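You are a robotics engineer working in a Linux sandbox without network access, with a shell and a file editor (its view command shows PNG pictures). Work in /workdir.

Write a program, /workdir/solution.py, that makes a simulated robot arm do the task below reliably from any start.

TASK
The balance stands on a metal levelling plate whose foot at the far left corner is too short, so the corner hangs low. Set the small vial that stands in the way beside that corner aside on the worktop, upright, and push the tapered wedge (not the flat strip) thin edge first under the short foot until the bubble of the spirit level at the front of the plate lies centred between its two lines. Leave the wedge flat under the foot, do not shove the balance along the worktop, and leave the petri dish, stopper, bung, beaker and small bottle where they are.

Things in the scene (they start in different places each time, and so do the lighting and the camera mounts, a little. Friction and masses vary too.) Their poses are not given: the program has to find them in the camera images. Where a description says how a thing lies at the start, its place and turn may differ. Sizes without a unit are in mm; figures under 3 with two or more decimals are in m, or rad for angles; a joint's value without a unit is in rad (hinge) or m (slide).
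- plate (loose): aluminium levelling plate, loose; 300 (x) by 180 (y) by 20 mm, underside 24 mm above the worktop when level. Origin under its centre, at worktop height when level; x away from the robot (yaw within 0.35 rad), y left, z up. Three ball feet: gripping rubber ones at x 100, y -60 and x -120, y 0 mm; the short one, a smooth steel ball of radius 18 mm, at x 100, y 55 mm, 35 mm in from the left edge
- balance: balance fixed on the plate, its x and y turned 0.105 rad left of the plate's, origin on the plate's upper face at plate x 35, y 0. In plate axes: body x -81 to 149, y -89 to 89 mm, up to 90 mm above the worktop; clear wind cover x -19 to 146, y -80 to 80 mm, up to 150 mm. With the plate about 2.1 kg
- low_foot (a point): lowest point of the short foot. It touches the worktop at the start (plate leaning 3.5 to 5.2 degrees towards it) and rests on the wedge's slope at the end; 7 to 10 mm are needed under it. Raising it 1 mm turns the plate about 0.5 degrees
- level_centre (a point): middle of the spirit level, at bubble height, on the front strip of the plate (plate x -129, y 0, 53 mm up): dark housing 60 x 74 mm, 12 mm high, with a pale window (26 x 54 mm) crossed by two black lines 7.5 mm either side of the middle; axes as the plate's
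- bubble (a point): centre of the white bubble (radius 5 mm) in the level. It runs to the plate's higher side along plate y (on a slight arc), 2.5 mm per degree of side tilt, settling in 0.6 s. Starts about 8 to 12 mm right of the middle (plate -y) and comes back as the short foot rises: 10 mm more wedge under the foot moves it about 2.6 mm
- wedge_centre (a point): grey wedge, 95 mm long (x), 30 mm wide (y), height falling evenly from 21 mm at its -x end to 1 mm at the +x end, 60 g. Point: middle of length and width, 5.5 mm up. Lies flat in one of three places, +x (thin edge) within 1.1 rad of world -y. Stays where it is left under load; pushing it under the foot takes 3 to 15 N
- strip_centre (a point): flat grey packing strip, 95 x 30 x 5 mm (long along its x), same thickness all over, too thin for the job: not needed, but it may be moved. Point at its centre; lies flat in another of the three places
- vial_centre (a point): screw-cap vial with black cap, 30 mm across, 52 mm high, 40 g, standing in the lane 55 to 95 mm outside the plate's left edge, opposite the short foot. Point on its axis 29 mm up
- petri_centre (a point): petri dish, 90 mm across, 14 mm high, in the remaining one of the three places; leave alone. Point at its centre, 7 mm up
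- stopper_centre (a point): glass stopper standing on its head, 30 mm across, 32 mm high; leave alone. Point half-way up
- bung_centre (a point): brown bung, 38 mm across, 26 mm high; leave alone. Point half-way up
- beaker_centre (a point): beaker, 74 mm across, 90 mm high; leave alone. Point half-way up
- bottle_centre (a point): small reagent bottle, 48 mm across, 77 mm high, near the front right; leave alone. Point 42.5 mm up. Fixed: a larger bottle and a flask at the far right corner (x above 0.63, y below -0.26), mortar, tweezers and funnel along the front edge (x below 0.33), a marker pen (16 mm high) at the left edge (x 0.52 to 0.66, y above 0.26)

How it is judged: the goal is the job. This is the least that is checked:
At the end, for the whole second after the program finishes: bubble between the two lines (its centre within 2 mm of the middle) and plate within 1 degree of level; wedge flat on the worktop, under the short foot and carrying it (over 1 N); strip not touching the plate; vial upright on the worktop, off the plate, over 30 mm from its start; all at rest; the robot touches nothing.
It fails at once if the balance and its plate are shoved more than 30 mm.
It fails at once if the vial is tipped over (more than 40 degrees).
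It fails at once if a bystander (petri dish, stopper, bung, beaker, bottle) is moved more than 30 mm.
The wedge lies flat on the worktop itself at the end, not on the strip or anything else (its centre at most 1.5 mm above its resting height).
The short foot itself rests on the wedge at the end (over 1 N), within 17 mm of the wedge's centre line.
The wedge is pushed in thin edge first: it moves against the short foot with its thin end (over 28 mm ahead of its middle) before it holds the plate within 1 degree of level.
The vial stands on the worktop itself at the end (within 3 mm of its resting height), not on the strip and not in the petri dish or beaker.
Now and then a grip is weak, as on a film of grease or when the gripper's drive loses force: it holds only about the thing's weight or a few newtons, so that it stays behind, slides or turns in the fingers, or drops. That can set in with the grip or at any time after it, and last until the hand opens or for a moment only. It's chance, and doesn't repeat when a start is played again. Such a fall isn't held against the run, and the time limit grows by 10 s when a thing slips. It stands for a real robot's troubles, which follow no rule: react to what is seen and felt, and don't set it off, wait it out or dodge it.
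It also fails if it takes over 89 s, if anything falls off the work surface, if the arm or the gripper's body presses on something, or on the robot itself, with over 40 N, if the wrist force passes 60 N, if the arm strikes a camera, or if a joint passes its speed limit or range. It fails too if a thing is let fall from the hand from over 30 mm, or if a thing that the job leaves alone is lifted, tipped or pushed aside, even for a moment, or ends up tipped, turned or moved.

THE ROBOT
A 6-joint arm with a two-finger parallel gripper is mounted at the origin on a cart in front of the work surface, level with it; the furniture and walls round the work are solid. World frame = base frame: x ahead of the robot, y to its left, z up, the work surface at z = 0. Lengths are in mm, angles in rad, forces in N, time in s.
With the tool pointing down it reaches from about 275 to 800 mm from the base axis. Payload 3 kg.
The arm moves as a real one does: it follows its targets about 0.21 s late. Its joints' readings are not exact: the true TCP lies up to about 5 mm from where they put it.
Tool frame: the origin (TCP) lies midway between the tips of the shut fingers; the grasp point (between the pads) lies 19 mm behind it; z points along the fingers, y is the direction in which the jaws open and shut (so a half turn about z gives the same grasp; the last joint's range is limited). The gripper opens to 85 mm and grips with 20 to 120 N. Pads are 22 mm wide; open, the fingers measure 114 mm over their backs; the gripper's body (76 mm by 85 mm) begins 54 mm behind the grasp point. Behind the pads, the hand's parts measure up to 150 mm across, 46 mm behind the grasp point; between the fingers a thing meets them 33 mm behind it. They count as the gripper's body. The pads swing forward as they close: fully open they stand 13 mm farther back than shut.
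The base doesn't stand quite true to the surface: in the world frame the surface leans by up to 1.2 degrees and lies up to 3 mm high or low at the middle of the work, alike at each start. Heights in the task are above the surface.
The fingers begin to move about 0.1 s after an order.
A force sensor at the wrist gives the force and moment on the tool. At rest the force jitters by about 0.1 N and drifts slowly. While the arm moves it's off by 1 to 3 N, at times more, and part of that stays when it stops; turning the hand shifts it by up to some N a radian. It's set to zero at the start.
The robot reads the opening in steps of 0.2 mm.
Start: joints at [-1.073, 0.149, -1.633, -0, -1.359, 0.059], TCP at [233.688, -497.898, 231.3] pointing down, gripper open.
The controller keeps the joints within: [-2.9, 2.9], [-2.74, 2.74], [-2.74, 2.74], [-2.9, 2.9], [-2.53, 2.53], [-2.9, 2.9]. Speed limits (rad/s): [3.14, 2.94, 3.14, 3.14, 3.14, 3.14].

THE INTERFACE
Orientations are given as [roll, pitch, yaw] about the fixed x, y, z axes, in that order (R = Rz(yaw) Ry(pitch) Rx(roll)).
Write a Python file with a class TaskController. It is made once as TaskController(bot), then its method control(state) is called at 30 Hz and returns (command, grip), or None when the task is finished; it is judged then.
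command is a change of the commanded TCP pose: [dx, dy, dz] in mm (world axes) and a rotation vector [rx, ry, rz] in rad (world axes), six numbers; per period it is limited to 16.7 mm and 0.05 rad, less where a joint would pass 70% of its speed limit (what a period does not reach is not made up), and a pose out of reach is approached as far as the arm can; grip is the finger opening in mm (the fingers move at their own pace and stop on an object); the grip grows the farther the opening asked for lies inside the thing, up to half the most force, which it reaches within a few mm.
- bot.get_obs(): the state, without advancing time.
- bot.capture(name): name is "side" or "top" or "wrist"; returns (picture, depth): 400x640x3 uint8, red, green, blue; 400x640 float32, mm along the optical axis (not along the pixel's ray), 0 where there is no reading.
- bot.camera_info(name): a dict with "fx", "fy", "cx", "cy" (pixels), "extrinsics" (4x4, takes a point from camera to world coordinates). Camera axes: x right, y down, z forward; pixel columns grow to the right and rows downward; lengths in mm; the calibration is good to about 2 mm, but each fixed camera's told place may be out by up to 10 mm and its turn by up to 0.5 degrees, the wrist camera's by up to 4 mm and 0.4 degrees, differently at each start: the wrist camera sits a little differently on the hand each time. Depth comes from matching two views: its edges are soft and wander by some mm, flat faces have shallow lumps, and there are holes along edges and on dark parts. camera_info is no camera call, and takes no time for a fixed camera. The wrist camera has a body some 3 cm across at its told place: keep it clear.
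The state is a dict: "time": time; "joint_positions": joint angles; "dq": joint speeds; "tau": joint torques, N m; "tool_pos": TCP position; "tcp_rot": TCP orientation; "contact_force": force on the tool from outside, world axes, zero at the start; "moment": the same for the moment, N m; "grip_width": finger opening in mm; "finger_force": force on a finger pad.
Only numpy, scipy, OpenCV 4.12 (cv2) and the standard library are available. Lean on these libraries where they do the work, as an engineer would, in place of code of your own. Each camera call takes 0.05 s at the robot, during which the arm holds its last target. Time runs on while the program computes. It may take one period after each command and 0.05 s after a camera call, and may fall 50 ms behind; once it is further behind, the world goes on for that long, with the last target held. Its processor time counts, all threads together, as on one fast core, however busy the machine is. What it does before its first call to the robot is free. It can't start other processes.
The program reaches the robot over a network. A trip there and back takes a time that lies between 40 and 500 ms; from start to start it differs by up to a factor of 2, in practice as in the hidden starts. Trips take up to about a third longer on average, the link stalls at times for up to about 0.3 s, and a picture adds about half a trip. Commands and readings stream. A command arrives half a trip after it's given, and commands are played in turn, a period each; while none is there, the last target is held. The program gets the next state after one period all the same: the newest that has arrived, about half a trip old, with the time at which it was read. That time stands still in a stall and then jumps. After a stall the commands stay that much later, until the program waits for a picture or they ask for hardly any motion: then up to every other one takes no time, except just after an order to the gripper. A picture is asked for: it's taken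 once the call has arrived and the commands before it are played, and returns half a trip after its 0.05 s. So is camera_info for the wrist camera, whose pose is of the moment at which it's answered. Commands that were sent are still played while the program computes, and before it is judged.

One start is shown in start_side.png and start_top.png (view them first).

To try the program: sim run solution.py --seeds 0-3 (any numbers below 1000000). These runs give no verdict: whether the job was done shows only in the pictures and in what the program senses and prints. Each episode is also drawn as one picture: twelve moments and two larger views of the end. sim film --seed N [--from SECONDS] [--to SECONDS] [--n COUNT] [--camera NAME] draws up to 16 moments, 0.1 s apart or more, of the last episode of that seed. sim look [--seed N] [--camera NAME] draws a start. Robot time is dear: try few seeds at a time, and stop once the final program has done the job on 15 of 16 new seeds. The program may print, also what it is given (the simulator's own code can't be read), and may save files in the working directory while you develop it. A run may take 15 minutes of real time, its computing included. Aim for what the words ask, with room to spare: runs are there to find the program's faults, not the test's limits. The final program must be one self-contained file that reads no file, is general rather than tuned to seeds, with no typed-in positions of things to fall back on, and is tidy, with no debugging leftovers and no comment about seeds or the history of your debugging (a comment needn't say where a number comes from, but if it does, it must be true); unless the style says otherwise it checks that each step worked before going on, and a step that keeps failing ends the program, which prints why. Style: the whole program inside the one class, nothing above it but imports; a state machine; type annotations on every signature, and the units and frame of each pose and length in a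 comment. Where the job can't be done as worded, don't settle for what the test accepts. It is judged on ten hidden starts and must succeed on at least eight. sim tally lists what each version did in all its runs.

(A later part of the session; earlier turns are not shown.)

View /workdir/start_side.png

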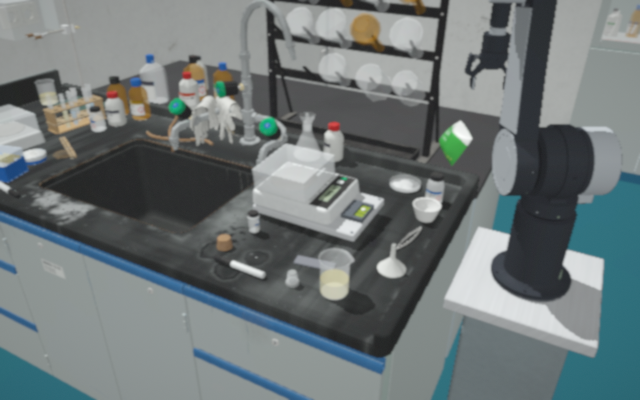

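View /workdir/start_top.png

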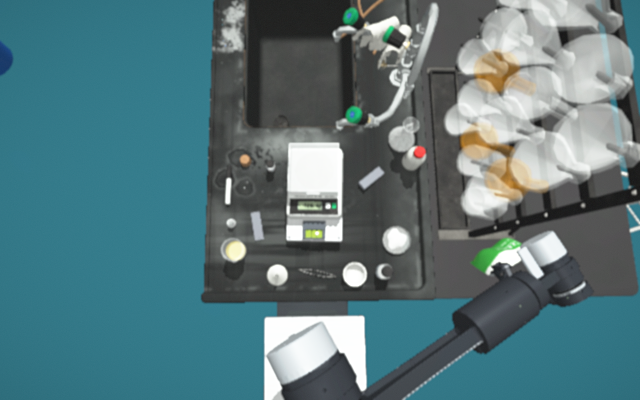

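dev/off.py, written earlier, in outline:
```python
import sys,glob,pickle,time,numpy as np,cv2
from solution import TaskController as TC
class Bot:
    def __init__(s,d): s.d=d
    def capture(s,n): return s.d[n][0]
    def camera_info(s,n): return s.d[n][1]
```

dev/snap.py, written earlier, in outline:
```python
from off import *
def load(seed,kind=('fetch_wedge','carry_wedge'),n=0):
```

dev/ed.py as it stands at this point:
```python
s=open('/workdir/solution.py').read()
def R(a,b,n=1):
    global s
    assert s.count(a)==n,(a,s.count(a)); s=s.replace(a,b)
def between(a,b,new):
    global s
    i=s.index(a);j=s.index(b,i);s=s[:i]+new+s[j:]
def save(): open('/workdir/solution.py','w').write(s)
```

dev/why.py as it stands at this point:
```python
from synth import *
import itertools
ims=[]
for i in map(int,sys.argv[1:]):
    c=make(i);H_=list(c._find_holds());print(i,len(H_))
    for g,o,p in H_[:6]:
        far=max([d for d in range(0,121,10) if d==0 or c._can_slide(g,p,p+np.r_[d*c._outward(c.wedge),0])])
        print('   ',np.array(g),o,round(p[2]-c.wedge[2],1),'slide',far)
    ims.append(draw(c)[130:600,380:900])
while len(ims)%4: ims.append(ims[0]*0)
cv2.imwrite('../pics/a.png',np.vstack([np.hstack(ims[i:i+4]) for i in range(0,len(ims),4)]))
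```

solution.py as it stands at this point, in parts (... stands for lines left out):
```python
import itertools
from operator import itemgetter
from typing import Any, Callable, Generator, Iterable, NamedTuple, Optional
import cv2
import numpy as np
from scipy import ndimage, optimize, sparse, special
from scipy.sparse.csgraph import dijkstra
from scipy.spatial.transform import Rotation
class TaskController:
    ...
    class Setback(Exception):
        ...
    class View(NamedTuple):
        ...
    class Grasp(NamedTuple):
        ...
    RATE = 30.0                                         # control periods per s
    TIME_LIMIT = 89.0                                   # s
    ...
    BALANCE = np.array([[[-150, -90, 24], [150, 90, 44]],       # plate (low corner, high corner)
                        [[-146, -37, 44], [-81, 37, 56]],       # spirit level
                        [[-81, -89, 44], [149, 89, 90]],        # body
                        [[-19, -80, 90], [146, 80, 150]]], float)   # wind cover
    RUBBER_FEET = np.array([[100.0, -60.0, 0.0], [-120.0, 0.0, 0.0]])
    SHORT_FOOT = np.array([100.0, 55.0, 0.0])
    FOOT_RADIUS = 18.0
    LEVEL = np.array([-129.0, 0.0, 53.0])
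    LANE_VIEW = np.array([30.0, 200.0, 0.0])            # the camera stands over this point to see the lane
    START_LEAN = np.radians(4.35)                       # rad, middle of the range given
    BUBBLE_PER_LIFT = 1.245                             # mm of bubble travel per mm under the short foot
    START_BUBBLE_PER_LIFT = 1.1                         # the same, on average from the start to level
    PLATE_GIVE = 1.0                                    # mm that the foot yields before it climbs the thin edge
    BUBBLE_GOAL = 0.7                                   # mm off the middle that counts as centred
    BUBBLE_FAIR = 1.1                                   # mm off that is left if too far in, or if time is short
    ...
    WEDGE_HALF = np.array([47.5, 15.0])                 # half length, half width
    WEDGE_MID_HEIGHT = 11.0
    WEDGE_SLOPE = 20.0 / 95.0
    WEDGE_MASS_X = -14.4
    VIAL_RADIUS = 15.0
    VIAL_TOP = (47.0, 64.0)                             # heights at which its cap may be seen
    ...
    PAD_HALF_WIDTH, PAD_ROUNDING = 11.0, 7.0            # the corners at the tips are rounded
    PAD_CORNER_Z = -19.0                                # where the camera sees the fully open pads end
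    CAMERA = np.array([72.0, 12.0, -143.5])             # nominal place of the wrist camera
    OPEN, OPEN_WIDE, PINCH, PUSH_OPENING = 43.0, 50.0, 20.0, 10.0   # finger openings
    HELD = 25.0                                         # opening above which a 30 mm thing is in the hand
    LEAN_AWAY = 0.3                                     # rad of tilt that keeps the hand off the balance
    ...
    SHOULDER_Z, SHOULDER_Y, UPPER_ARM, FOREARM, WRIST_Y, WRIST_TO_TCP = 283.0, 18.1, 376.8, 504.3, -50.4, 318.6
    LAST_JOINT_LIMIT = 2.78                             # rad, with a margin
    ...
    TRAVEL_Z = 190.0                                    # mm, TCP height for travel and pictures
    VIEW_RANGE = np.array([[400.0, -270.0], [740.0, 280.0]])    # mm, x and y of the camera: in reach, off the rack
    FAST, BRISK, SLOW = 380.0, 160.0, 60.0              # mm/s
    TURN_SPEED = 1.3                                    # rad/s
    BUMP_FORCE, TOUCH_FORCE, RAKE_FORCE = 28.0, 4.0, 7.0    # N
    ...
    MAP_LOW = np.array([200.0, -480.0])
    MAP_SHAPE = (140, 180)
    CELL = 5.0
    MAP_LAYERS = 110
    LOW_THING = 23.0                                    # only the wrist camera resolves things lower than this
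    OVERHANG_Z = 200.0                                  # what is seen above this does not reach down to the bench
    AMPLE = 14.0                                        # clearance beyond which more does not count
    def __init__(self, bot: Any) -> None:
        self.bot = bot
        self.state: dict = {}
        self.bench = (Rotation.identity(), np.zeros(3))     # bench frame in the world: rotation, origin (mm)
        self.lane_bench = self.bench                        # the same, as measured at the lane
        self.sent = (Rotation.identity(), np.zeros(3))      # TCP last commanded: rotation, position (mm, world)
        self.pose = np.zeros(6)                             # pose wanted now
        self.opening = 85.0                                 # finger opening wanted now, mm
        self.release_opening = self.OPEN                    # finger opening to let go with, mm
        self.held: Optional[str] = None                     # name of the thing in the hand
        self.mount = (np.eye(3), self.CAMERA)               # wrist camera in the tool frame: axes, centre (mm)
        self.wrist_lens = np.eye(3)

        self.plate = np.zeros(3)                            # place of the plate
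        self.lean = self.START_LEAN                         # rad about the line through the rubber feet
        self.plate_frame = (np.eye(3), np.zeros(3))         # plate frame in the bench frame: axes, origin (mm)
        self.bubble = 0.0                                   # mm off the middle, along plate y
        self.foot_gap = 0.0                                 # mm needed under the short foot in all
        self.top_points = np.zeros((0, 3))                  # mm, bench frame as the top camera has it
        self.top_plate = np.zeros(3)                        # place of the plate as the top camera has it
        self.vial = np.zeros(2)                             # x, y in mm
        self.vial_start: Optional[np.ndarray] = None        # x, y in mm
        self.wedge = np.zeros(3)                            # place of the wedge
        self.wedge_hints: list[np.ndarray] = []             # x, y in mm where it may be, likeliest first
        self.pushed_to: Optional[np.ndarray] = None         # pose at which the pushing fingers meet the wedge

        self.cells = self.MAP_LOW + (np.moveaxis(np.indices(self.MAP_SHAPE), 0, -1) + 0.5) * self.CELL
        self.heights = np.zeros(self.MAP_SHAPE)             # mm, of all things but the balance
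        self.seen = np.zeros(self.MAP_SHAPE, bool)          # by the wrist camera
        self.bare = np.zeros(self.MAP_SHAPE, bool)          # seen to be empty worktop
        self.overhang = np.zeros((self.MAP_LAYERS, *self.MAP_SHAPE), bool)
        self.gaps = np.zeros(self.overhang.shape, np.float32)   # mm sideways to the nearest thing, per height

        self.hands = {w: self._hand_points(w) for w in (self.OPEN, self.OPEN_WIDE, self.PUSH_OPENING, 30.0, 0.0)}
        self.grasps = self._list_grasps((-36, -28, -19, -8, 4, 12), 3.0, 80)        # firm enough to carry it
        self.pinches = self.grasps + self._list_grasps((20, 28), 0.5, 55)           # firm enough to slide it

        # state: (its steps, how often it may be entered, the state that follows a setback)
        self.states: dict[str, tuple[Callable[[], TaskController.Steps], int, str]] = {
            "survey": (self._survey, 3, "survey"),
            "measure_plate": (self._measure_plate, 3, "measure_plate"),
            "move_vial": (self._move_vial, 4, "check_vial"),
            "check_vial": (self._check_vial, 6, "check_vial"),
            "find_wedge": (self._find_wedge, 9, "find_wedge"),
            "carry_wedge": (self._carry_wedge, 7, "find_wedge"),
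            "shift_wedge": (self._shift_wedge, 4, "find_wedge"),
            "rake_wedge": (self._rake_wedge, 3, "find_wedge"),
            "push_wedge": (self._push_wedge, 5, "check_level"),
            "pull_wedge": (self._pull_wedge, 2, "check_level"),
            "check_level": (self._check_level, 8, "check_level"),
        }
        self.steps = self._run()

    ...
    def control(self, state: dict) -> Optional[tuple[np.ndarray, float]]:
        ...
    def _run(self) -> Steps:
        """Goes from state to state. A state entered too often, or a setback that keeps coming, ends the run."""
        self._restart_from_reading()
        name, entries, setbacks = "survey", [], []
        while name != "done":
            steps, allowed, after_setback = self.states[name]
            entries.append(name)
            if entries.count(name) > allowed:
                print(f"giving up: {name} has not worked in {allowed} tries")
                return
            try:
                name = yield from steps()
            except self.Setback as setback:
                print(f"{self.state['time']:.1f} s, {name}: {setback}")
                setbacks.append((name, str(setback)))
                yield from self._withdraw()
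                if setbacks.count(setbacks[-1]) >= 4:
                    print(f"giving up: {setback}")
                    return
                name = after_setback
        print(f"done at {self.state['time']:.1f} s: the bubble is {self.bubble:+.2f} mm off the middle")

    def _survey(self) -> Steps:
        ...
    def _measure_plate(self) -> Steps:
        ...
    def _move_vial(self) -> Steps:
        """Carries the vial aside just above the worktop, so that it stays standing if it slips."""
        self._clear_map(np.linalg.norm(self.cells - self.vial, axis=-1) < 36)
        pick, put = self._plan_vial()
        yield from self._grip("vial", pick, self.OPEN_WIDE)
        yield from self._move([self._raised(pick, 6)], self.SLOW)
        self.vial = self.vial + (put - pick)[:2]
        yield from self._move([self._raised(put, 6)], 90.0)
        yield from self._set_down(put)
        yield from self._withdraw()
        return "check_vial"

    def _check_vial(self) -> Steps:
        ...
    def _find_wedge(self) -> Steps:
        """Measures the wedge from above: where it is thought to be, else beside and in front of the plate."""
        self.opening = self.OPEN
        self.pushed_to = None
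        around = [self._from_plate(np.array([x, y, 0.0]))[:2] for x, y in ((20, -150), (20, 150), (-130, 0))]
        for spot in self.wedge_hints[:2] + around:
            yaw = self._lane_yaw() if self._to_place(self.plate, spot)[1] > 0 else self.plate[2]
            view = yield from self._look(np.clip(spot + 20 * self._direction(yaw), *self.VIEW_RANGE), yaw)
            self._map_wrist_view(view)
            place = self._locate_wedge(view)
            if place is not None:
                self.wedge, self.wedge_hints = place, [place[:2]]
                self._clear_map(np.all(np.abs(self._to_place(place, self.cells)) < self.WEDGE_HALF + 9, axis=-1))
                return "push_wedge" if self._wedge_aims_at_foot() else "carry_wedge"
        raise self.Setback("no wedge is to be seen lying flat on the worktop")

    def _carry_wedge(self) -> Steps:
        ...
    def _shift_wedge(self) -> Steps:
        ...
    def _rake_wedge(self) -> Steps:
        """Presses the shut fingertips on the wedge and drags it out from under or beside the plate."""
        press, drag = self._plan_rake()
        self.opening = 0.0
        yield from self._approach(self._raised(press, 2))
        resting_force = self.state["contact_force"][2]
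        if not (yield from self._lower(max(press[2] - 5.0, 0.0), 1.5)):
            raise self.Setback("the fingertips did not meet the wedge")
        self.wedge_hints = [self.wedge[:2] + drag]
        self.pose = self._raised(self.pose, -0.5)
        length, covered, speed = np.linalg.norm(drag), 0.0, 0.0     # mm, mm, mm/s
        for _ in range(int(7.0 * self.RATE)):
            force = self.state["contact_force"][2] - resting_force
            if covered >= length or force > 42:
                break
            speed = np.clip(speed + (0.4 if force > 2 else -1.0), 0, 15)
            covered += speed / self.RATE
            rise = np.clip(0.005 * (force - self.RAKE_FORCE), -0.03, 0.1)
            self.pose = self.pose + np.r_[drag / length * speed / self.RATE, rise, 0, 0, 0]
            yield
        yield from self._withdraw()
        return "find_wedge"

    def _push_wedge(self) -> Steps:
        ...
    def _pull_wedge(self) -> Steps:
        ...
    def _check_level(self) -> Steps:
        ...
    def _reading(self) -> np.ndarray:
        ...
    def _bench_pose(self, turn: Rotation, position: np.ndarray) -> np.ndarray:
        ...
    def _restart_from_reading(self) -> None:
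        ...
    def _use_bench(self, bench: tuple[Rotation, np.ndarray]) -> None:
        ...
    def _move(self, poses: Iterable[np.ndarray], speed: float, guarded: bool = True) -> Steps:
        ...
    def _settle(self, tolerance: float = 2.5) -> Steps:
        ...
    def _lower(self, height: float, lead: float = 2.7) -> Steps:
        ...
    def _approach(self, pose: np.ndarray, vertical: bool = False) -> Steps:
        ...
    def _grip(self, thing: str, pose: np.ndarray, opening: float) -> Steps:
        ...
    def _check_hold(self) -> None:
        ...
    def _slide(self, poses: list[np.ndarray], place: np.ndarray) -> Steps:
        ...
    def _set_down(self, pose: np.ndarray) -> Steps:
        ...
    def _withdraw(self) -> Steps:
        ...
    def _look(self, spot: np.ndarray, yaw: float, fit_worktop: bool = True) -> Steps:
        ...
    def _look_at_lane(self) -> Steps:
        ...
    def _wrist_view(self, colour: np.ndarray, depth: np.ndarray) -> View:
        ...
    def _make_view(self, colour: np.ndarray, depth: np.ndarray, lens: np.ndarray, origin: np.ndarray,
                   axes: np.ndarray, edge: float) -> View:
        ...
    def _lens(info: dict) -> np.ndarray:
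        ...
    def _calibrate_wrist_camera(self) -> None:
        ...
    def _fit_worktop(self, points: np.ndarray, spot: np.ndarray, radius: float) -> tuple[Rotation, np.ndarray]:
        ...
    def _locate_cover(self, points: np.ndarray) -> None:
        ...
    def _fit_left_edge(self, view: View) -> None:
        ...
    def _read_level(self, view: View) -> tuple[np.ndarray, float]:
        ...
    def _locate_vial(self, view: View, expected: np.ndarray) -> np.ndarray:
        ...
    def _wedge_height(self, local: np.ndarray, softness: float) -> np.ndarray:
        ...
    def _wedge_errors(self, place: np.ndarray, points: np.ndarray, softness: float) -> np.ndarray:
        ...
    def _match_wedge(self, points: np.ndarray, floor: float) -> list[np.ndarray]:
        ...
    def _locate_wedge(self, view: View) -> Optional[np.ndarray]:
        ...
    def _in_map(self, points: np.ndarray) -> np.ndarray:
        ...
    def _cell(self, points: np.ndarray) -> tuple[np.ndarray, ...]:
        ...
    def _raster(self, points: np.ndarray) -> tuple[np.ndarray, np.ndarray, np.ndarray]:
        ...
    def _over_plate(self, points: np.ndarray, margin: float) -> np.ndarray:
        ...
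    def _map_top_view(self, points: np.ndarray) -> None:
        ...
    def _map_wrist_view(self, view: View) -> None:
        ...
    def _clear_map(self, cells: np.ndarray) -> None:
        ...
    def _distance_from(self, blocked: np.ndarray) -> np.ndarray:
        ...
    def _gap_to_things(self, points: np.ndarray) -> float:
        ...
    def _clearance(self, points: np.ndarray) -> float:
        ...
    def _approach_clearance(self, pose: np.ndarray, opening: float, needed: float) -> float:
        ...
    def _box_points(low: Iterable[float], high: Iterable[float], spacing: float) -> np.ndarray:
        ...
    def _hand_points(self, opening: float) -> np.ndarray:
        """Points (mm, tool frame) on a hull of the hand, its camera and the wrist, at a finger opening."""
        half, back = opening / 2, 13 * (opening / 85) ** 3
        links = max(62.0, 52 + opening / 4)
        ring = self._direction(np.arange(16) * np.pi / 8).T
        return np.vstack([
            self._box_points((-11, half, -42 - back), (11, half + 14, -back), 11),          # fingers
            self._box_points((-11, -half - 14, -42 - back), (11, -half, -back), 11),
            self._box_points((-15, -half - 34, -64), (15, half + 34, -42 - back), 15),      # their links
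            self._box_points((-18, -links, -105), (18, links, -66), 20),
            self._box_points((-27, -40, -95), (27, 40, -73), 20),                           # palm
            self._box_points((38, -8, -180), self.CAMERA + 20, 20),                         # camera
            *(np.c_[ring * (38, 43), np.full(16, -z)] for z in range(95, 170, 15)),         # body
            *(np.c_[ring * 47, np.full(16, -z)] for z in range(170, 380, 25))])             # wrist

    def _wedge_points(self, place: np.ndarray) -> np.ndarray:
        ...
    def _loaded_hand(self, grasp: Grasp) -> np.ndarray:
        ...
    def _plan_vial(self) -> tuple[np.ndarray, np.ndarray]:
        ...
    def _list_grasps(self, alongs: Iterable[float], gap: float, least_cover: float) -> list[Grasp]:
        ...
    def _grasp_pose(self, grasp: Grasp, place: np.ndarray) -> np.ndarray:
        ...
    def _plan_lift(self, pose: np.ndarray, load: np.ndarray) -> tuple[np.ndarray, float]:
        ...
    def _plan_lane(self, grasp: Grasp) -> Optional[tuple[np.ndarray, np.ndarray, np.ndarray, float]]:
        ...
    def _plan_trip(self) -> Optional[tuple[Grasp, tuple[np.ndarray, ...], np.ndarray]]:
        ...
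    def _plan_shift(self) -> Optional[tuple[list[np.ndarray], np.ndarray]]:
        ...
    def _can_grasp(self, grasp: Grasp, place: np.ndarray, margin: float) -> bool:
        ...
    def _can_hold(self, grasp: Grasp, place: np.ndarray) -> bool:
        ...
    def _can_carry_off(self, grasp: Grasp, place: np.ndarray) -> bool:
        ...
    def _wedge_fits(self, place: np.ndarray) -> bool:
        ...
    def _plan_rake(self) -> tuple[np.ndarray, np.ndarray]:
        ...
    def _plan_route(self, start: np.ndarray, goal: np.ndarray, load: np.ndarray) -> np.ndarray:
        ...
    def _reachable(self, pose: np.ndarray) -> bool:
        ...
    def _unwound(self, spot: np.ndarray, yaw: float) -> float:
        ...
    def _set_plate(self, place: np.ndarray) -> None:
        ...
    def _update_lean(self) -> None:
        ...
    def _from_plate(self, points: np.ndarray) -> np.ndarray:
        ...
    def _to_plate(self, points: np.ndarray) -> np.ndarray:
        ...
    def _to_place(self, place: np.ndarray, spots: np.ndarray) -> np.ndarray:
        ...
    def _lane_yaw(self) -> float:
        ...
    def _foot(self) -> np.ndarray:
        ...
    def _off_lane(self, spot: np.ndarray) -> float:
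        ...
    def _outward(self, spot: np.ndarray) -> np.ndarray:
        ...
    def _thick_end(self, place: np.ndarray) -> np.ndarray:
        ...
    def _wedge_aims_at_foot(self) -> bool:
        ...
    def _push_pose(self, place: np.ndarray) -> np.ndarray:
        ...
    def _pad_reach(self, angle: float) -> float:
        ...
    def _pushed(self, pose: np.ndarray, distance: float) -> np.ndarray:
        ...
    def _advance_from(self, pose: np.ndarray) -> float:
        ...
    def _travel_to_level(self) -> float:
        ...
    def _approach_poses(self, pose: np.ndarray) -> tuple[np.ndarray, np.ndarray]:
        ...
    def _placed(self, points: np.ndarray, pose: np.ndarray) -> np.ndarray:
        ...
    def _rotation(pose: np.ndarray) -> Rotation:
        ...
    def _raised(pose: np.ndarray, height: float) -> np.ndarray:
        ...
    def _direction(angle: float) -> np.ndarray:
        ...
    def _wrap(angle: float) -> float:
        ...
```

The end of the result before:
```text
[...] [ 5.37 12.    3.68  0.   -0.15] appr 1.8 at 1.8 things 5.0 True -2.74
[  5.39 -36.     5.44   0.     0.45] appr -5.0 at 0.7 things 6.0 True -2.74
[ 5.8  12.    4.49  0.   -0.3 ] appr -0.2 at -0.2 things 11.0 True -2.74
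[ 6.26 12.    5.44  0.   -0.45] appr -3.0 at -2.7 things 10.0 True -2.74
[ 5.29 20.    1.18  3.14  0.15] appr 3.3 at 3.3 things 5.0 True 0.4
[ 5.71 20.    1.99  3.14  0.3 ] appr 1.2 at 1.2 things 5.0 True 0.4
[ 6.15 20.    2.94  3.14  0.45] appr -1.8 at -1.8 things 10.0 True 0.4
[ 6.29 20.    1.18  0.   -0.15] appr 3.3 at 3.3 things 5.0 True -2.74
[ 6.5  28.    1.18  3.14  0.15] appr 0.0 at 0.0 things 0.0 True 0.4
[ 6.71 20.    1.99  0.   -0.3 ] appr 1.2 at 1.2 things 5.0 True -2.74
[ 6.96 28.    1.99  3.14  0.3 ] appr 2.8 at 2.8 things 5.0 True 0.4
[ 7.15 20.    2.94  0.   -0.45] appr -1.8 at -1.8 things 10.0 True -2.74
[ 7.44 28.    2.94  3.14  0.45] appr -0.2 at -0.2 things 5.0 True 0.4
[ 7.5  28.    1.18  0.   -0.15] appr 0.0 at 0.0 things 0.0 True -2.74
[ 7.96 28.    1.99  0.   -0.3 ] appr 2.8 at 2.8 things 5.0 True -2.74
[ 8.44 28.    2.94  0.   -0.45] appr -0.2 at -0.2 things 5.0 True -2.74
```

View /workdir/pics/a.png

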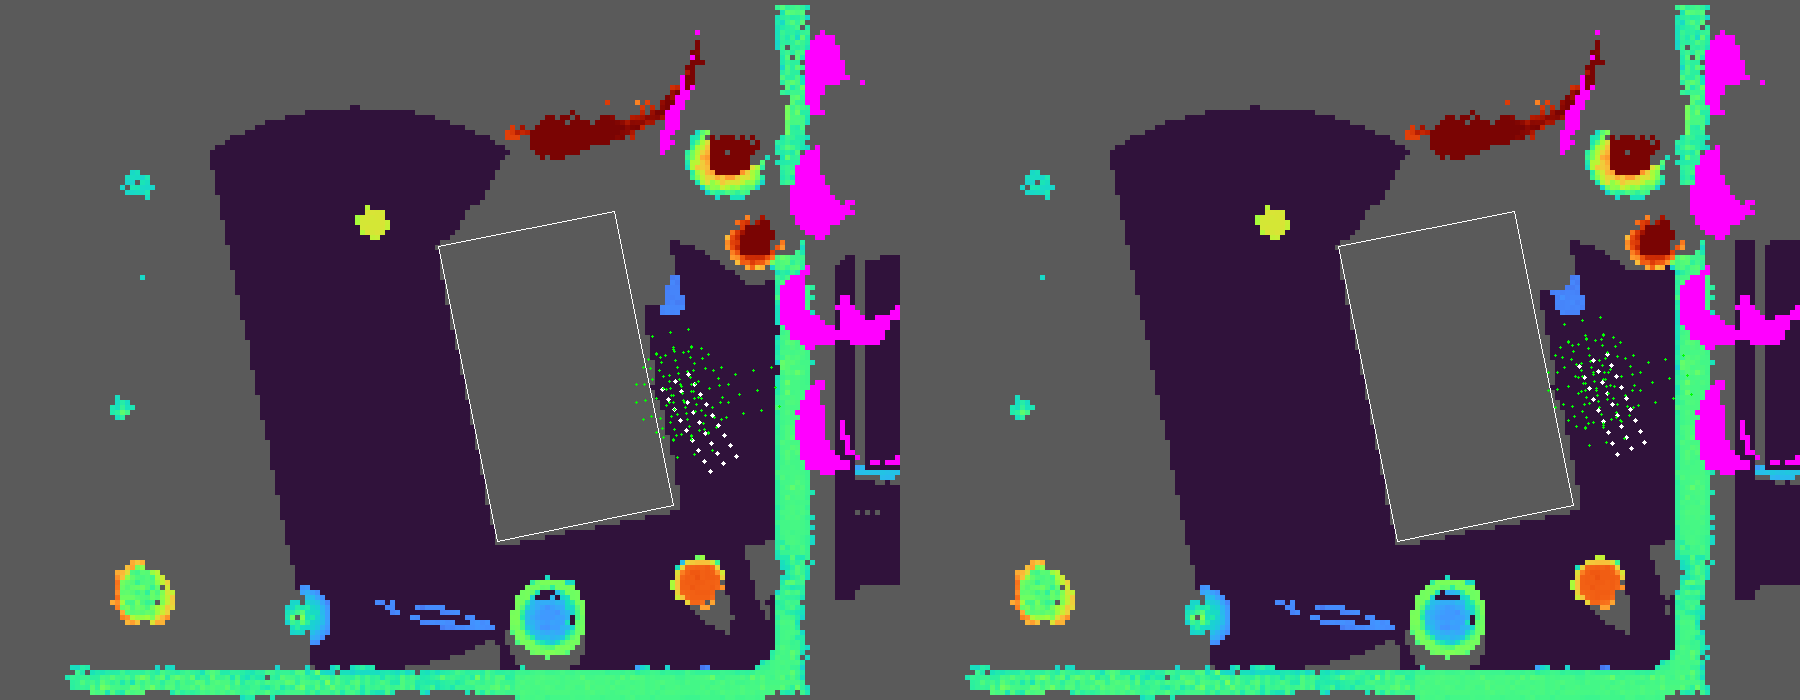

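```bash
cd /workdir/dev; cat > hull.py <<'E'
from off import *
log,views,snaps=pickle.load(open('../data/run_307.pkl','rb'))
c=TC(None);ims=[]
want=['check_vial','find_wedge']
for w in want:
    name,t,v,_,_=[x for x in views if x[0]==w][0];v=TC.View(*v)
    l=[l for l in log if l[0]>=t-0.01][0];pose=l[3];op=l[5]
    q=(v.points.reshape(-1,3)-pose[:3])@c._rotation(pose).as_matrix()
    col=v.colour.reshape(-1,3)
    k=(q[:,2]<5)&(q[:,2]>-130)&(abs(q[:,0])<30)&(abs(q[:,1])<95);q=q[k]
    im=np.full((700,900,3),255,np.uint8);px=lambda y,z:(int(450+y*5),int(680+z*5))
    for p in q[::1]:cv2.circle(im,px(p[1],p[2]),1,(int(np.clip(128+p[0]*4,0,255)),0,int(np.clip(128-p[0]*4,0,255))),-1)
    for p in c._hand_points(op):
        if p[0]<30:cv2.circle(im,px(p[1],p[2]),4,(0,180,0),-1)
    for z in range(0,-130,-10):cv2.putText(im,str(z),(0,px(0,z)[1]),0,.4,0)
    for y in range(-80,81,10):cv2.putText(im,str(y),(px(y,0)[0]-8,697),0,.4,0)
    ims.append(im);print(w,op)
    for z in range(-10,-100,-5):
        m=abs(q[:,2]-z)<2.5
        if m.sum()>20:print(z,np.percentile(q[m,1],[0.3,99.7]).round(),np.percentile(q[m,0],[2,98]).round())
cv2.imwrite('../pics/a.png',np.hstack(ims))
c2=[s for k,s in snaps if k=='carry_wedge'][2];H=c2['heights']
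for i in range(44,70,4):print(200+i*5,H[i,12:28].round())
print(-480+np.arange(12,28)*5+2.5)
E
python3 hull.py
```

View /workdir/pics/a.png

```text
check_vial 49.89399999999999
-10 [-78.  45.] [-13.  11.]
-15 [-41.  42.] [-12.  12.]
-20 [-44.  41.] [-12.  12.]
-25 [-77.  42.] [-11.  12.]
-30 [-78.  65.] [-10.  12.]
-35 [-78.  78.] [-16.  12.]
-40 [-79.  81.] [-20.  12.]
-45 [-86.  86.] [-22.  13.]
-50 [-76.  76.] [-15.  14.]
-55 [-67.  62.] [-11.  14.]
-60 [-60.  58.] [-10.  13.]
-65 [-80.  66.] [-11.  15.]
-70 [-71.  70.] [-11.  17.]
-75 [-66.  70.] [-11.  18.]
-80 [-66.  65.] [-8. 18.]
-85 [-65.  66.] [-2. 18.]
-90 [-65.  67.] [ 4. 18.]
-95 [-62.  66.] [10. 20.]
find_wedge 42.977999999999994
-10 [-67.  58.] [-17.  11.]
-15 [-82.  39.] [-13.  11.]
-20 [-83.  42.] [-10.  12.]
-25 [-76.  74.] [-11.  12.]
-30 [-78.  80.] [-14.  12.]
-35 [-73.  61.] [-14.  11.]
-40 [-69.  62.] [-17.  11.]
-45 [-75.  68.] [-17.  13.]
-50 [-67.  80.] [-14.  14.]
-55 [-62.  76.] [-10.  14.]
-60 [-66.  59.] [-10.  13.]
-65 [-66.  62.] [-12.  15.]
-70 [-72.  65.] [-11.  17.]
-75 [-68.  67.] [-11.  17.]
-80 [-64.  64.] [-8. 17.]
-85 [-65.  63.] [-1. 18.]
-90 [-65.  65.] [ 4. 18.]
-95 [-62.  65.] [ 9. 20.]
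420 [ 0.  0.  0.  0.  0.  0. 36. 37. 37. 37. 36. 37. 34.  0.  0.  0.]
440 [ 0.  0.  0.  0.  0. 24. 36. 36. 36. 36. 38. 36. 31.  0.  0.  0.]
460 [ 0.  0.  0.  0.  0. 24. 35. 36. 37. 38. 37. 36. 33.  0.  0.  0.]
480 [ 0.  0.  0.  0.  0.  0. 35. 37. 37. 36. 37. 36. 32.  0.  0.  0.]
500 [ 0.  0.  0.  0.  0.  0. 36. 36. 37. 37. 37. 36. 33.  0.  0.  0.]
520 [ 0.  0.  0.  0.  0.  0. 36. 36. 37. 37. 37. 36. 32.  0.  0.  0.]
540 [ 0.  0.  0.  0.  0. 28. 36. 36. 37. 37. 38. 35. 31.  0.  0.  0.]
[-417.5 -412.5 -407.5 -402.5 -397.5 -392.5 -387.5 -382.5 -377.5 -372.5 -367.5 -362.5 -357.5 -352.5 -347.5 -342.5]
```

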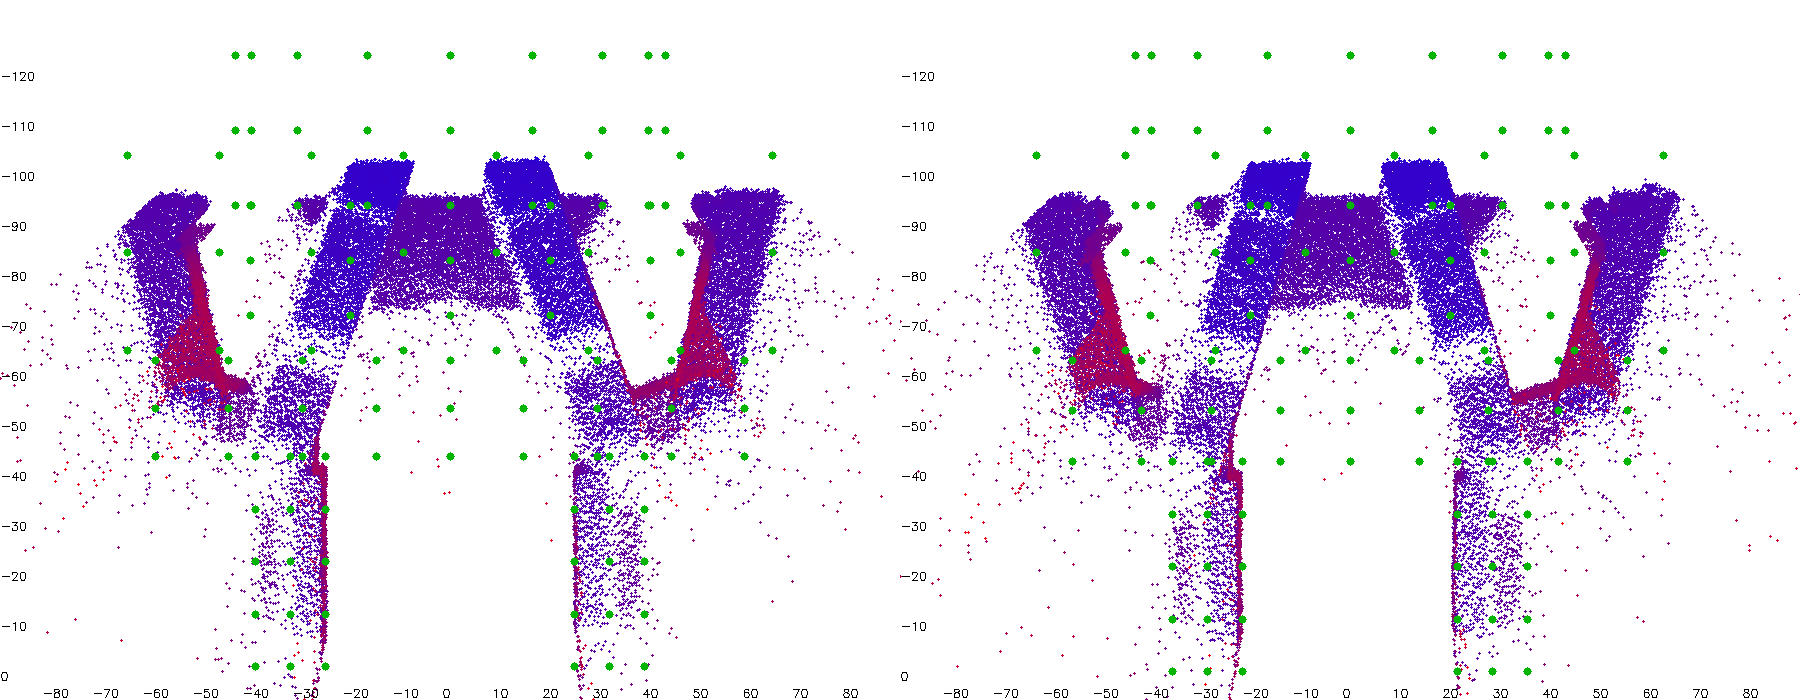

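```bash
cd /workdir/dev; python3 - <<'E'
from snap import *
c,_=load('307',n=1)
for i in range(44,84,4):
    o=c.overhang[:,i];js=np.nonzero(o.any(0))[0];js=js[js<40]
    if len(js): j=js.max();z=np.nonzero(o[:,j])[0]*5;print(200+5*i,-480+5*j,z.min(),z.max(),'any from',np.nonzero(o[:,:40].any(1))[0].min()*5)
E
grep -n "def _plan_rake" -A48 ../solution.py; cd ..; sim look --seed 307 --camera side
```

```text
420 -400 505 545 any from 505
440 -365 505 545 any from 210
460 -360 505 545 any from 180
480 -360 505 545 any from 335
500 -370 505 545 any from 350
560 -370 485 545 any from 200
580 -365 370 460 any from 185
600 -365 375 540 any from 190
1014:    def _plan_rake(self) -> tuple[np.ndarray, np.ndarray]:
1015-        """The pose at which the shut fingertips rest on the wedge, and how far (x, y in mm) they can drag it.
1016-
1017-        They drag it across its slope if they can: down the slope they are apt to slide off."""
1018-        outward = self._outward(self.wedge)
1019-        bearing = np.arctan2(outward[1], outward[0])
1020-        x, y = np.array(list(itertools.product(np.linspace(-10, 10, 9), np.linspace(-7, 7, 5)))).T
1021-        beyond_flat = np.maximum(np.abs(x) - self.PAD_HALF_WIDTH + self.PAD_ROUNDING, 0)
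1022-        tip_face = np.c_[x, y, np.sqrt(self.PAD_ROUNDING ** 2 - beyond_flat ** 2) - self.PAD_ROUNDING]
1023-        presses = []
1024-        for along, across, turn, tilt in itertools.product(
1025-                range(-40, 50, 6), (-14, -7, 0, 7, 14), (0, -0.2, 0.2), (0, 0.15, 0.25, 0.35, 0.45)):
1026-            tip = self.wedge[:2] + Rotation.from_euler("z", self.wedge[2]).apply([along, across, 0])[:2]
1027-            pose = np.array([*tip, 0, self._unwound(tip, bearing + turn), tilt, 0])
1028-            face = self._placed(tip_face, pose)
1029-            local = self._to_place(self.wedge, face[:, :2])
1030-            rest = self._wedge_height(local, 0.1) - face[:, 2]      # TCP height at which each point touches
1031-            well_on = np.all(np.abs(local) < self.WEDGE_HALF - 3, axis=1) & (rest > rest.max() - 0.5)
1032-            if well_on.sum() >= 2 and rest.max() + face[:, 2].min() > 2.2:
1033-                pose = self._raised(pose, rest.max())
1034-                room = self._clearance(self._placed(self.hands[0.0], pose))
1035-                presses.append((min(room, 8.0) + min(pose[2], 6.0) / 2 - 4 * tilt - abs(turn) - abs(across) / 10, pose))
1036-        feasible = ((merit, pose) for merit, pose in sorted(presses, key=itemgetter(0), reverse=True)[:40]
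1037-                    if self._approach_clearance(pose, 0.0, 2.0) >= 2.0 and self._reachable(pose))
1038-        best, best_score = None, 0.0
1039-        for merit, pose in itertools.islice(feasible, 12):
1040-            for slant in (0, -0.5, 0.5, -0.9, 0.9):
1041-                downhill = max(0.0, np.cos(bearing + slant - self.wedge[2]))
1042-                for distance in range(8, 65, 8):
1043-                    drag = distance * self._direction(bearing + slant)
1044-                    end = pose + np.r_[drag, 0, 0, 0, 0]
1045-                    if (self._approach_clearance(end, 0.0, 2.0) < 2.0
1046-                            or self._gap_to_things(self._wedge_points(self.wedge + np.r_[drag, 0])) < 4):
1047-                        break
1048-                    score = min(drag @ outward, 50) * (1 - 0.6 * downhill) + 3 * merit - distance / 20
1049-                    if score > best_score:
1050-                        best, best_score = (pose, drag), score
1051-            if best_score > 35 + 3 * merit:
1052-                break
1053-        if best is None:
1054-            raise self.Setback("the wedge lies where the hand cannot get at it")
1055-        return best
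1056-
1057-    def _plan_route(self, start: np.ndarray, goal: np.ndarray, load: np.ndarray) -> np.ndarray:
1058-        """Poses from over the start to over the goal that keep the load low and over bare worktop if they can,
1059-        so that a wedge that slips lands flat and in the open."""
1060-        ground = np.where(self.seen, self.heights, np.maximum(self.heights, 16.0))
1061-        for low, high in self.BALANCE:
1062-            local = self._to_plate(np.dstack([self.cells, np.full(self.MAP_SHAPE, high[2])]))[..., :2]
picture: /workdir/pics/look_89.png
```

View /workdir/pics/look_89.png

```bash
cd /workdir/dev; python3 - <<'E'
from snap import *
ims=[]
for s in ('307','208','10'):
    c,_=load(s)
    o=c.overhang[:,30:100,:45]
    a=np.zeros((110,45,3),np.uint8);a[o.any(1)]=255
    b=np.zeros((110,70,3),np.uint8);b[o.any(2)]=255; b[o[:,:,20:].any(2)]=(0,0,255)
    ims.append(cv2.resize(np.hstack([a,np.full((110,2,3),128,np.uint8),b])[::-1],None,fx=5,fy=5,interpolation=0))
cv2.imwrite('../pics/a.png',np.hstack(ims))
E
```

View /workdir/pics/a.png

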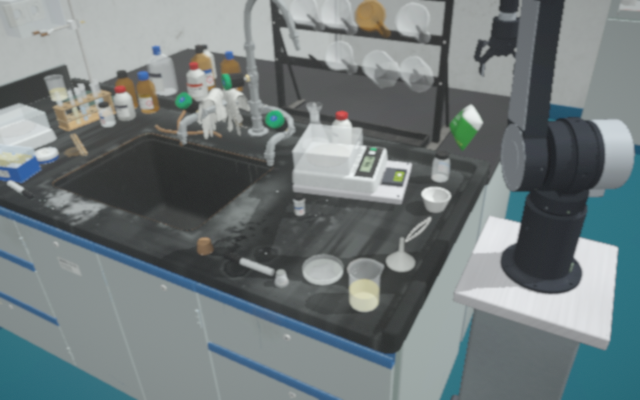

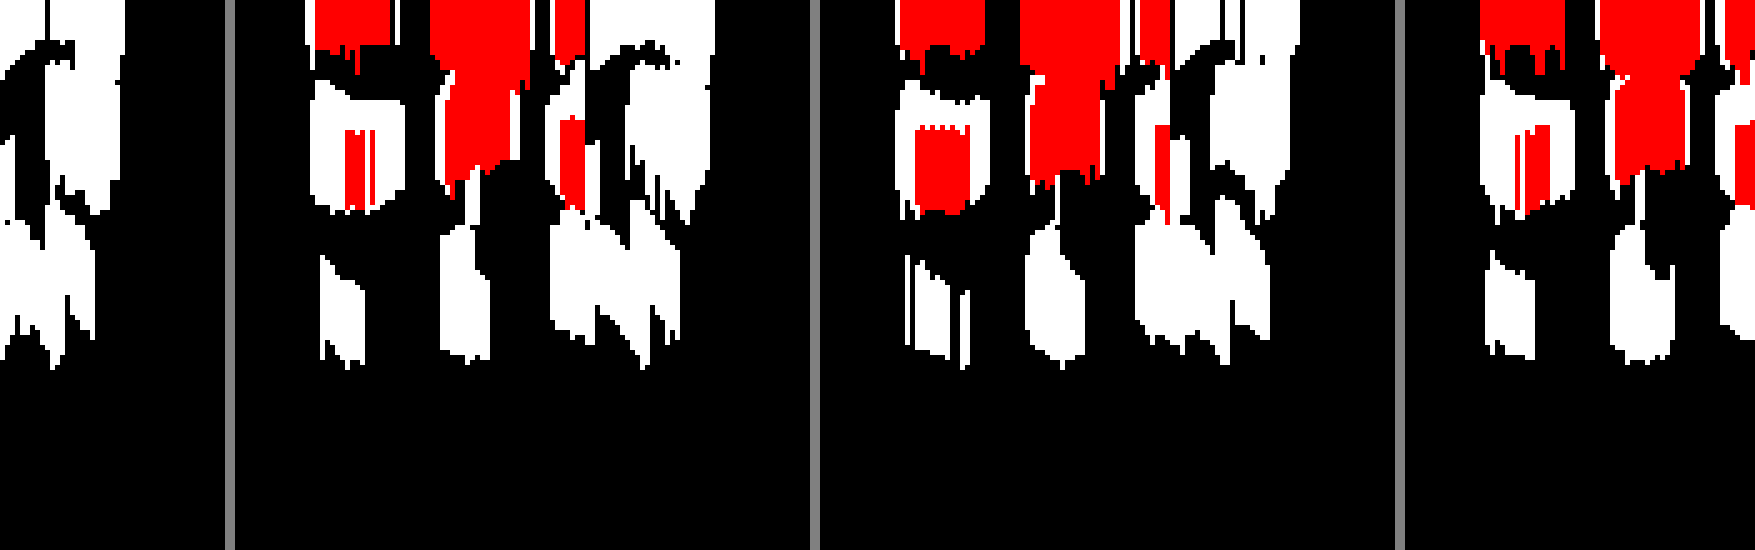

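```bash
cd /workdir/dev; cat > p4.py <<'E'
from ed import *
R('''            self._box_points((-15, -half - 34, -64), (15, half + 34, -42 - back), 15),      # their links
''','''            self._box_points((-15, -half - 24, -64), (15, half + 24, -44 - back), 15),      # their links
            self._box_points((-15, -half - 34, -64), (15, half + 34, -51 - back), 15),
''')
between('    def _plan_rake(','    def _plan_route(','''    def _list_presses(self, bearing: float) -> list[tuple[float, np.ndarray]]:
        """Poses at which the shut fingertips rest on the wedge, with their merits: the best one for each attitude
        of the hand as it leans along a bearing (rad), its camera facing that way or back."""
        x, y = np.array(list(itertools.product(np.linspace(-10, 10, 9), np.linspace(-7, 7, 5)))).T
        beyond_flat = np.maximum(np.abs(x) - self.PAD_HALF_WIDTH + self.PAD_ROUNDING, 0)
        tip_face = np.c_[x, y, np.sqrt(self.PAD_ROUNDING ** 2 - beyond_flat ** 2) - self.PAD_ROUNDING]
        spots = np.array(list(itertools.product(range(-40, 50, 6), (-14, -7, 0, 7, 14), [0])))     # wedge frame
        tips = Rotation.from_euler("z", self.wedge[2]).apply(spots) + [*self.wedge[:2], 0]
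        presses = []
        for facing, turn, lean in itertools.product((0, np.pi), (0, -0.2, 0.2), (0, 0.15, 0.25, 0.35, 0.45)):
            yaw = self._unwound(self.wedge, bearing + facing + turn)
            attitude = np.array([0, 0, 0, yaw, lean * np.cos(facing), 0])
            face, hand = self._placed(tip_face, attitude), self._placed(self.hands[0.0], attitude)
            options = []
            for tip, across in zip(tips, spots[:, 1]):
                local = self._to_place(self.wedge, (tip + face)[:, :2])
                rest = self._wedge_height(local, 0.1) - face[:, 2]      # TCP height at which each point touches
                well_on = np.all(np.abs(local) < self.WEDGE_HALF - 3, axis=1) & (rest > rest.max() - 0.5)
                if well_on.sum() >= 2 and rest.max() + face[:, 2].min() > 2.2:
                    pose = attitude + [*tip[:2], rest.max(), 0, 0, 0]
                    room = min(self._clearance(hand + pose[:3]), 8.0)
                    options.append((room + min(pose[2], 6.0) / 2 - 4 * lean - abs(turn) - abs(across) / 10, pose))
            for merit, pose in sorted(options, key=itemgetter(0), reverse=True)[:3]:
                if self._approach_clearance(pose, 0.0, 2.0) >= 2.0 and self._reachable(pose):
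                    presses.append((merit, pose))
                    break
        return presses

    def _plan_rake(self) -> tuple[np.ndarray, np.ndarray]:
        """The pose at which the shut fingertips rest on the wedge, and how far (x, y in mm) they are to drag it.

        They take it where it can be grasped, and across its slope if they can: down it they are apt to slide off."""
        outward = self._outward(self.wedge)
        bearing = np.arctan2(outward[1], outward[0])
        presses = self._list_presses(bearing)
        grasps = [grasp for grasp in self.grasps if grasp.along in (-19, 4) and abs(grasp.tilt) < 0.2]
        options = []
        for slant in (0, -0.45, 0.45, -0.9, 0.9, -1.3, 1.3) if presses else ():
            downhill = max(0.0, np.cos(bearing + slant - self.wedge[2]))
            for distance in range(12, 65, 12):
                drag = distance * self._direction(bearing + slant)
                end = self.wedge + np.r_[drag, 0]
                if self._gap_to_things(self._wedge_points(end)) < 4:
                    break
                ease = sum(any(self._can_grasp(grasp, end, margin) for grasp in grasps) for margin in (4.0, 10.0))
                worth = (15 * ease + min(drag @ outward, 50) / 2) * (1 - 0.6 * downhill) - distance / 20
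                options += [(worth + 2 * merit, pose, drag) for merit, pose in presses]
        for _, pose, drag in sorted(options, key=itemgetter(0), reverse=True):
            end, *way = np.linspace(pose + np.r_[drag, 0, 0, 0, 0], pose, 5)[:-1]
            if (self._approach_clearance(end, 0.0, 2.0) >= 2.0 and self._reachable(end)
                    and all(self._clearance(self._placed(self.hands[0.0], step)) >= 2.0 for step in way)):
                return pose, drag
        raise self.Setback("the wedge lies where the hand cannot get at it")

''')
between('''        length, covered, speed = np.linalg.norm(drag)''','''        yield from self._withdraw()
        return "find_wedge"

    def _push_wedge''','''        length, covered, speed = np.linalg.norm(drag), 0.0, 0.0     # mm, mm, mm/s
        for _ in range(int(7.5 * self.RATE)):
            force = self.state["contact_force"][2] - resting_force
            if (self._reading() - press)[:2] @ drag / length > length - 3 or force > 42:
                break
            speed = np.clip(speed + (0.4 if force > 2 else -1.0), 0, 15)
            step = min(speed / self.RATE, length - covered)
            covered += step
            rise = np.clip(0.005 * (force - self.RAKE_FORCE), -0.03, 0.1)
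            self.pose = self.pose + np.r_[drag / length * step, rise, 0, 0, 0]
            yield
''')
save()
E
python3 p4.py; OMP_NUM_THREADS=1 OPENBLAS_NUM_THREADS=1 python3 synth.py 400 | grep -v -e "shift trip [01]" -e "[0-9] none" | cut -c1-150; python3 - <<'E'
from snap import *
for s in '307 208 10 15 17 26 207 19'.split():
    c,_=load(s);seq=[];t=time.process_time()
    for _ in range(4):
        if c._plan_trip(): seq.append('trip');break
        sh=c._plan_shift()
        if sh: seq.append(('shift',sh[-1]-c.wedge));c.wedge=sh[-1];continue
        try: p,d=c._plan_rake()
        except TC.Setback: seq.append('none');break
        seq.append(('rake',p[2:5],d,round(d@c._direction(c.wedge[2])/np.linalg.norm(d),1)));c.wedge=c.wedge+np.r_[d*0.9,0]
    print(s,*seq,round(time.process_time()-t,1))
E
```

```text
326 Counter({'trip': 248, 'rake': 37, 'shif': 21, 'none': 20}) end trip 300
126 [-119.   -0.] hd -2.73 out -57 rake(60,0.9,z4) trip 1.9s
20 [-152.  -40.] hd -1.68 out -1 rake(48,-0.3,z3) rake(60,1.0,z20) none 4.6s
59 [-176.  -57.] hd -0.47 out 2 rake(59,-0.2,z19) shift trip 3.5s
103 [-138.  -55.] hd -1.93 out 15 rake(60,-0.5,z3) rake(36,0.7,z16) rake(24,1.0,z15) 4.3s
351 [-149.  -64.] hd -0.69 out 15 rake(48,-0.4,z20) trip 1.6s
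227 [-152.  -66.] hd -2.20 out 22 shift rake(59,0.9,z17) shift 2.6s
34 [ 11. -78.] hd -0.58 out 27 rake(36,-0.3,z3) rake(59,0.5,z5) trip 2.8s
64 [-66. -79.] hd -2.50 out 29 rake(60,0.9,z4) trip 1.7s
269 [-163.  -70.] hd -1.90 out 29 rake(59,-0.1,z7) trip 2.0s
191 [-148.  -72.] hd -1.33 out 31 rake(59,0.2,z20) trip 1.4s
362 [ 60. -75.] hd -1.71 out 34 rake(48,1.0,z3) trip 2.2s
389 [-49. -79.] hd -0.97 out 36 rake(60,0.5,z5) trip 1.8s
304 [-42. -97.] hd -2.70 out 41 rake(60,0.4,z7) trip 1.7s
334 [ 24. -95.] hd -0.53 out 42 rake(48,-0.4,z6) rake(60,-0.4,z20) trip 3.2s
289 [161. -93.] hd -0.59 out 42 rake(12,0.1,z6) rake(60,-0.3,z11) trip 2.6s
105 [-110.  -84.] hd -2.05 out 43 rake(60,0.6,z5) trip 1.6s
107 [-139.  -86.] hd -0.98 out 44 rake(60,0.5,z6) trip 1.6s
348 [-123.  -94.] hd -0.63 out 44 rake(60,0.2,z7) trip 1.9s
281 [ -6. -87.] hd -1.91 out 46 rake(60,0.3,z3) trip 2.0s
274 [-170.  -91.] hd -0.94 out 48 rake(36,-0.6,z20) trip 1.7s
152 [-70. -93.] hd -1.22 out 52 shift rake(48,-0.8,z11) rake(12,-0.4,z19) 3.7s
231 [  38. -103.] hd -2.21 out 60 rake(48,1.0,z6) trip 1.6s
198 [-144. -114.] hd -0.60 out 63 rake(48,0.6,z16) trip 1.4s
228 [-107. -126.] hd -0.30 out 64 rake(60,-0.1,z20) trip 1.1s
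237 [-159. -107.] hd -1.59 out 65 rake(60,0.2,z12) trip 2.0s
345 [ 126. -124.] hd -0.35 out 65 rake(60,-0.1,z16) trip 1.7s
143 [  44. -115.] hd -2.51 out 65 rake(60,0.2,z11) trip 1.5s
279 [ -12. -114.] hd -2.45 out 66 rake(60,-0.2,z10) trip 1.5s
368 [-105. -122.] hd -0.50 out 68 rake(60,0.0,z14) trip 1.6s
233 [-161. -111.] hd -1.53 out 69 rake(60,0.3,z12) trip 1.8s
60 [ 107. -113.] hd -2.29 out 69 rake(23,0.4,z11) rake(12,-0.0,z7) rake(60,0.8,z12) 3.4s
258 [  69. -140.] hd -0.22 out 75 rake(60,-0.2,z20) trip 1.7s
12 [  18. -134.] hd -0.51 out 80 rake(48,0.5,z19) trip 1.5s
51 [ 133. -125.] hd -1.39 out 84 rake(60,0.1,z13) trip 1.7s
63 [ -42. -143.] hd -0.43 out 86 rake(60,-0.0,z20) trip 1.4s
47 [ 157. -134.] hd -2.03 out 93 rake(59,0.7,z15) trip 1.4s
93 [  80. -198.] hd -2.58 out 145 rake(60,1.0,z20) trip 1.3s
92 [-115. -198.] hd -2.49 out 148 shift trip 4.3s
177 [ 108. -213.] hd -1.26 out 173 shift trip 3.2s
262 [  54. -292.] hd -2.78 out 231 rake(23,1.0,z19) rake(59,1.0,z20) rake(11,1.0,z20) 2.9s
307 ('rake', array([13.37,  1.97,  0.  ]), array([ 21.73, -28.7 ]), np.float64(-0.1)) ('shift', array([34.32,  6.89, -0.5 ])) trip 2.3
208 ('shift', array([  0.53, -40.  ,  -0.5 ])) trip 0.6
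10 ('rake', array([ 5.94, -1.79,  0.  ]), array([-32.41, -15.66]), np.float64(-0.0)) ('rake', array([10.99, -1.79,  0.  ]), array([-21.61, -10.44]), np.float64(-0.0)) ('shift', array([ 27.58, -36.93,   1.  ])) trip 3.8
15 ('rake', array([20.9 , -1.85,  0.15]), array([-39.98, -44.74]), np.float64(-0.5)) trip 1.5
17 ('rake', array([ 9.58, -1.88,  0.  ]), array([-31.67, -50.96]), np.float64(-0.1)) trip 1.6
26 ('rake', array([ 3.41, -1.49,  0.25]), array([-56.24, -20.89]), np.float64(0.1)) ('rake', array([ 4.76, -1.49,  0.15]), array([  4.07, -47.83]), np.float64(1.0)) trip 3.8
207 ('rake', array([ 4.07, -1.56,  0.35]), array([ 9.49, -7.34]), np.float64(0.9)) ('rake', array([ 3.79, -1.56,  0.25]), array([-27.92, -22.72]), np.float64(0.2)) ('rake', array([ 6.28, -1.56,  0.15]), array([ 47.46, -36.71]), np.float64(0.9)) ('shift', array([  0.37, -30.  ,  -0.5 ])) 5.4
19 none 1.1
```

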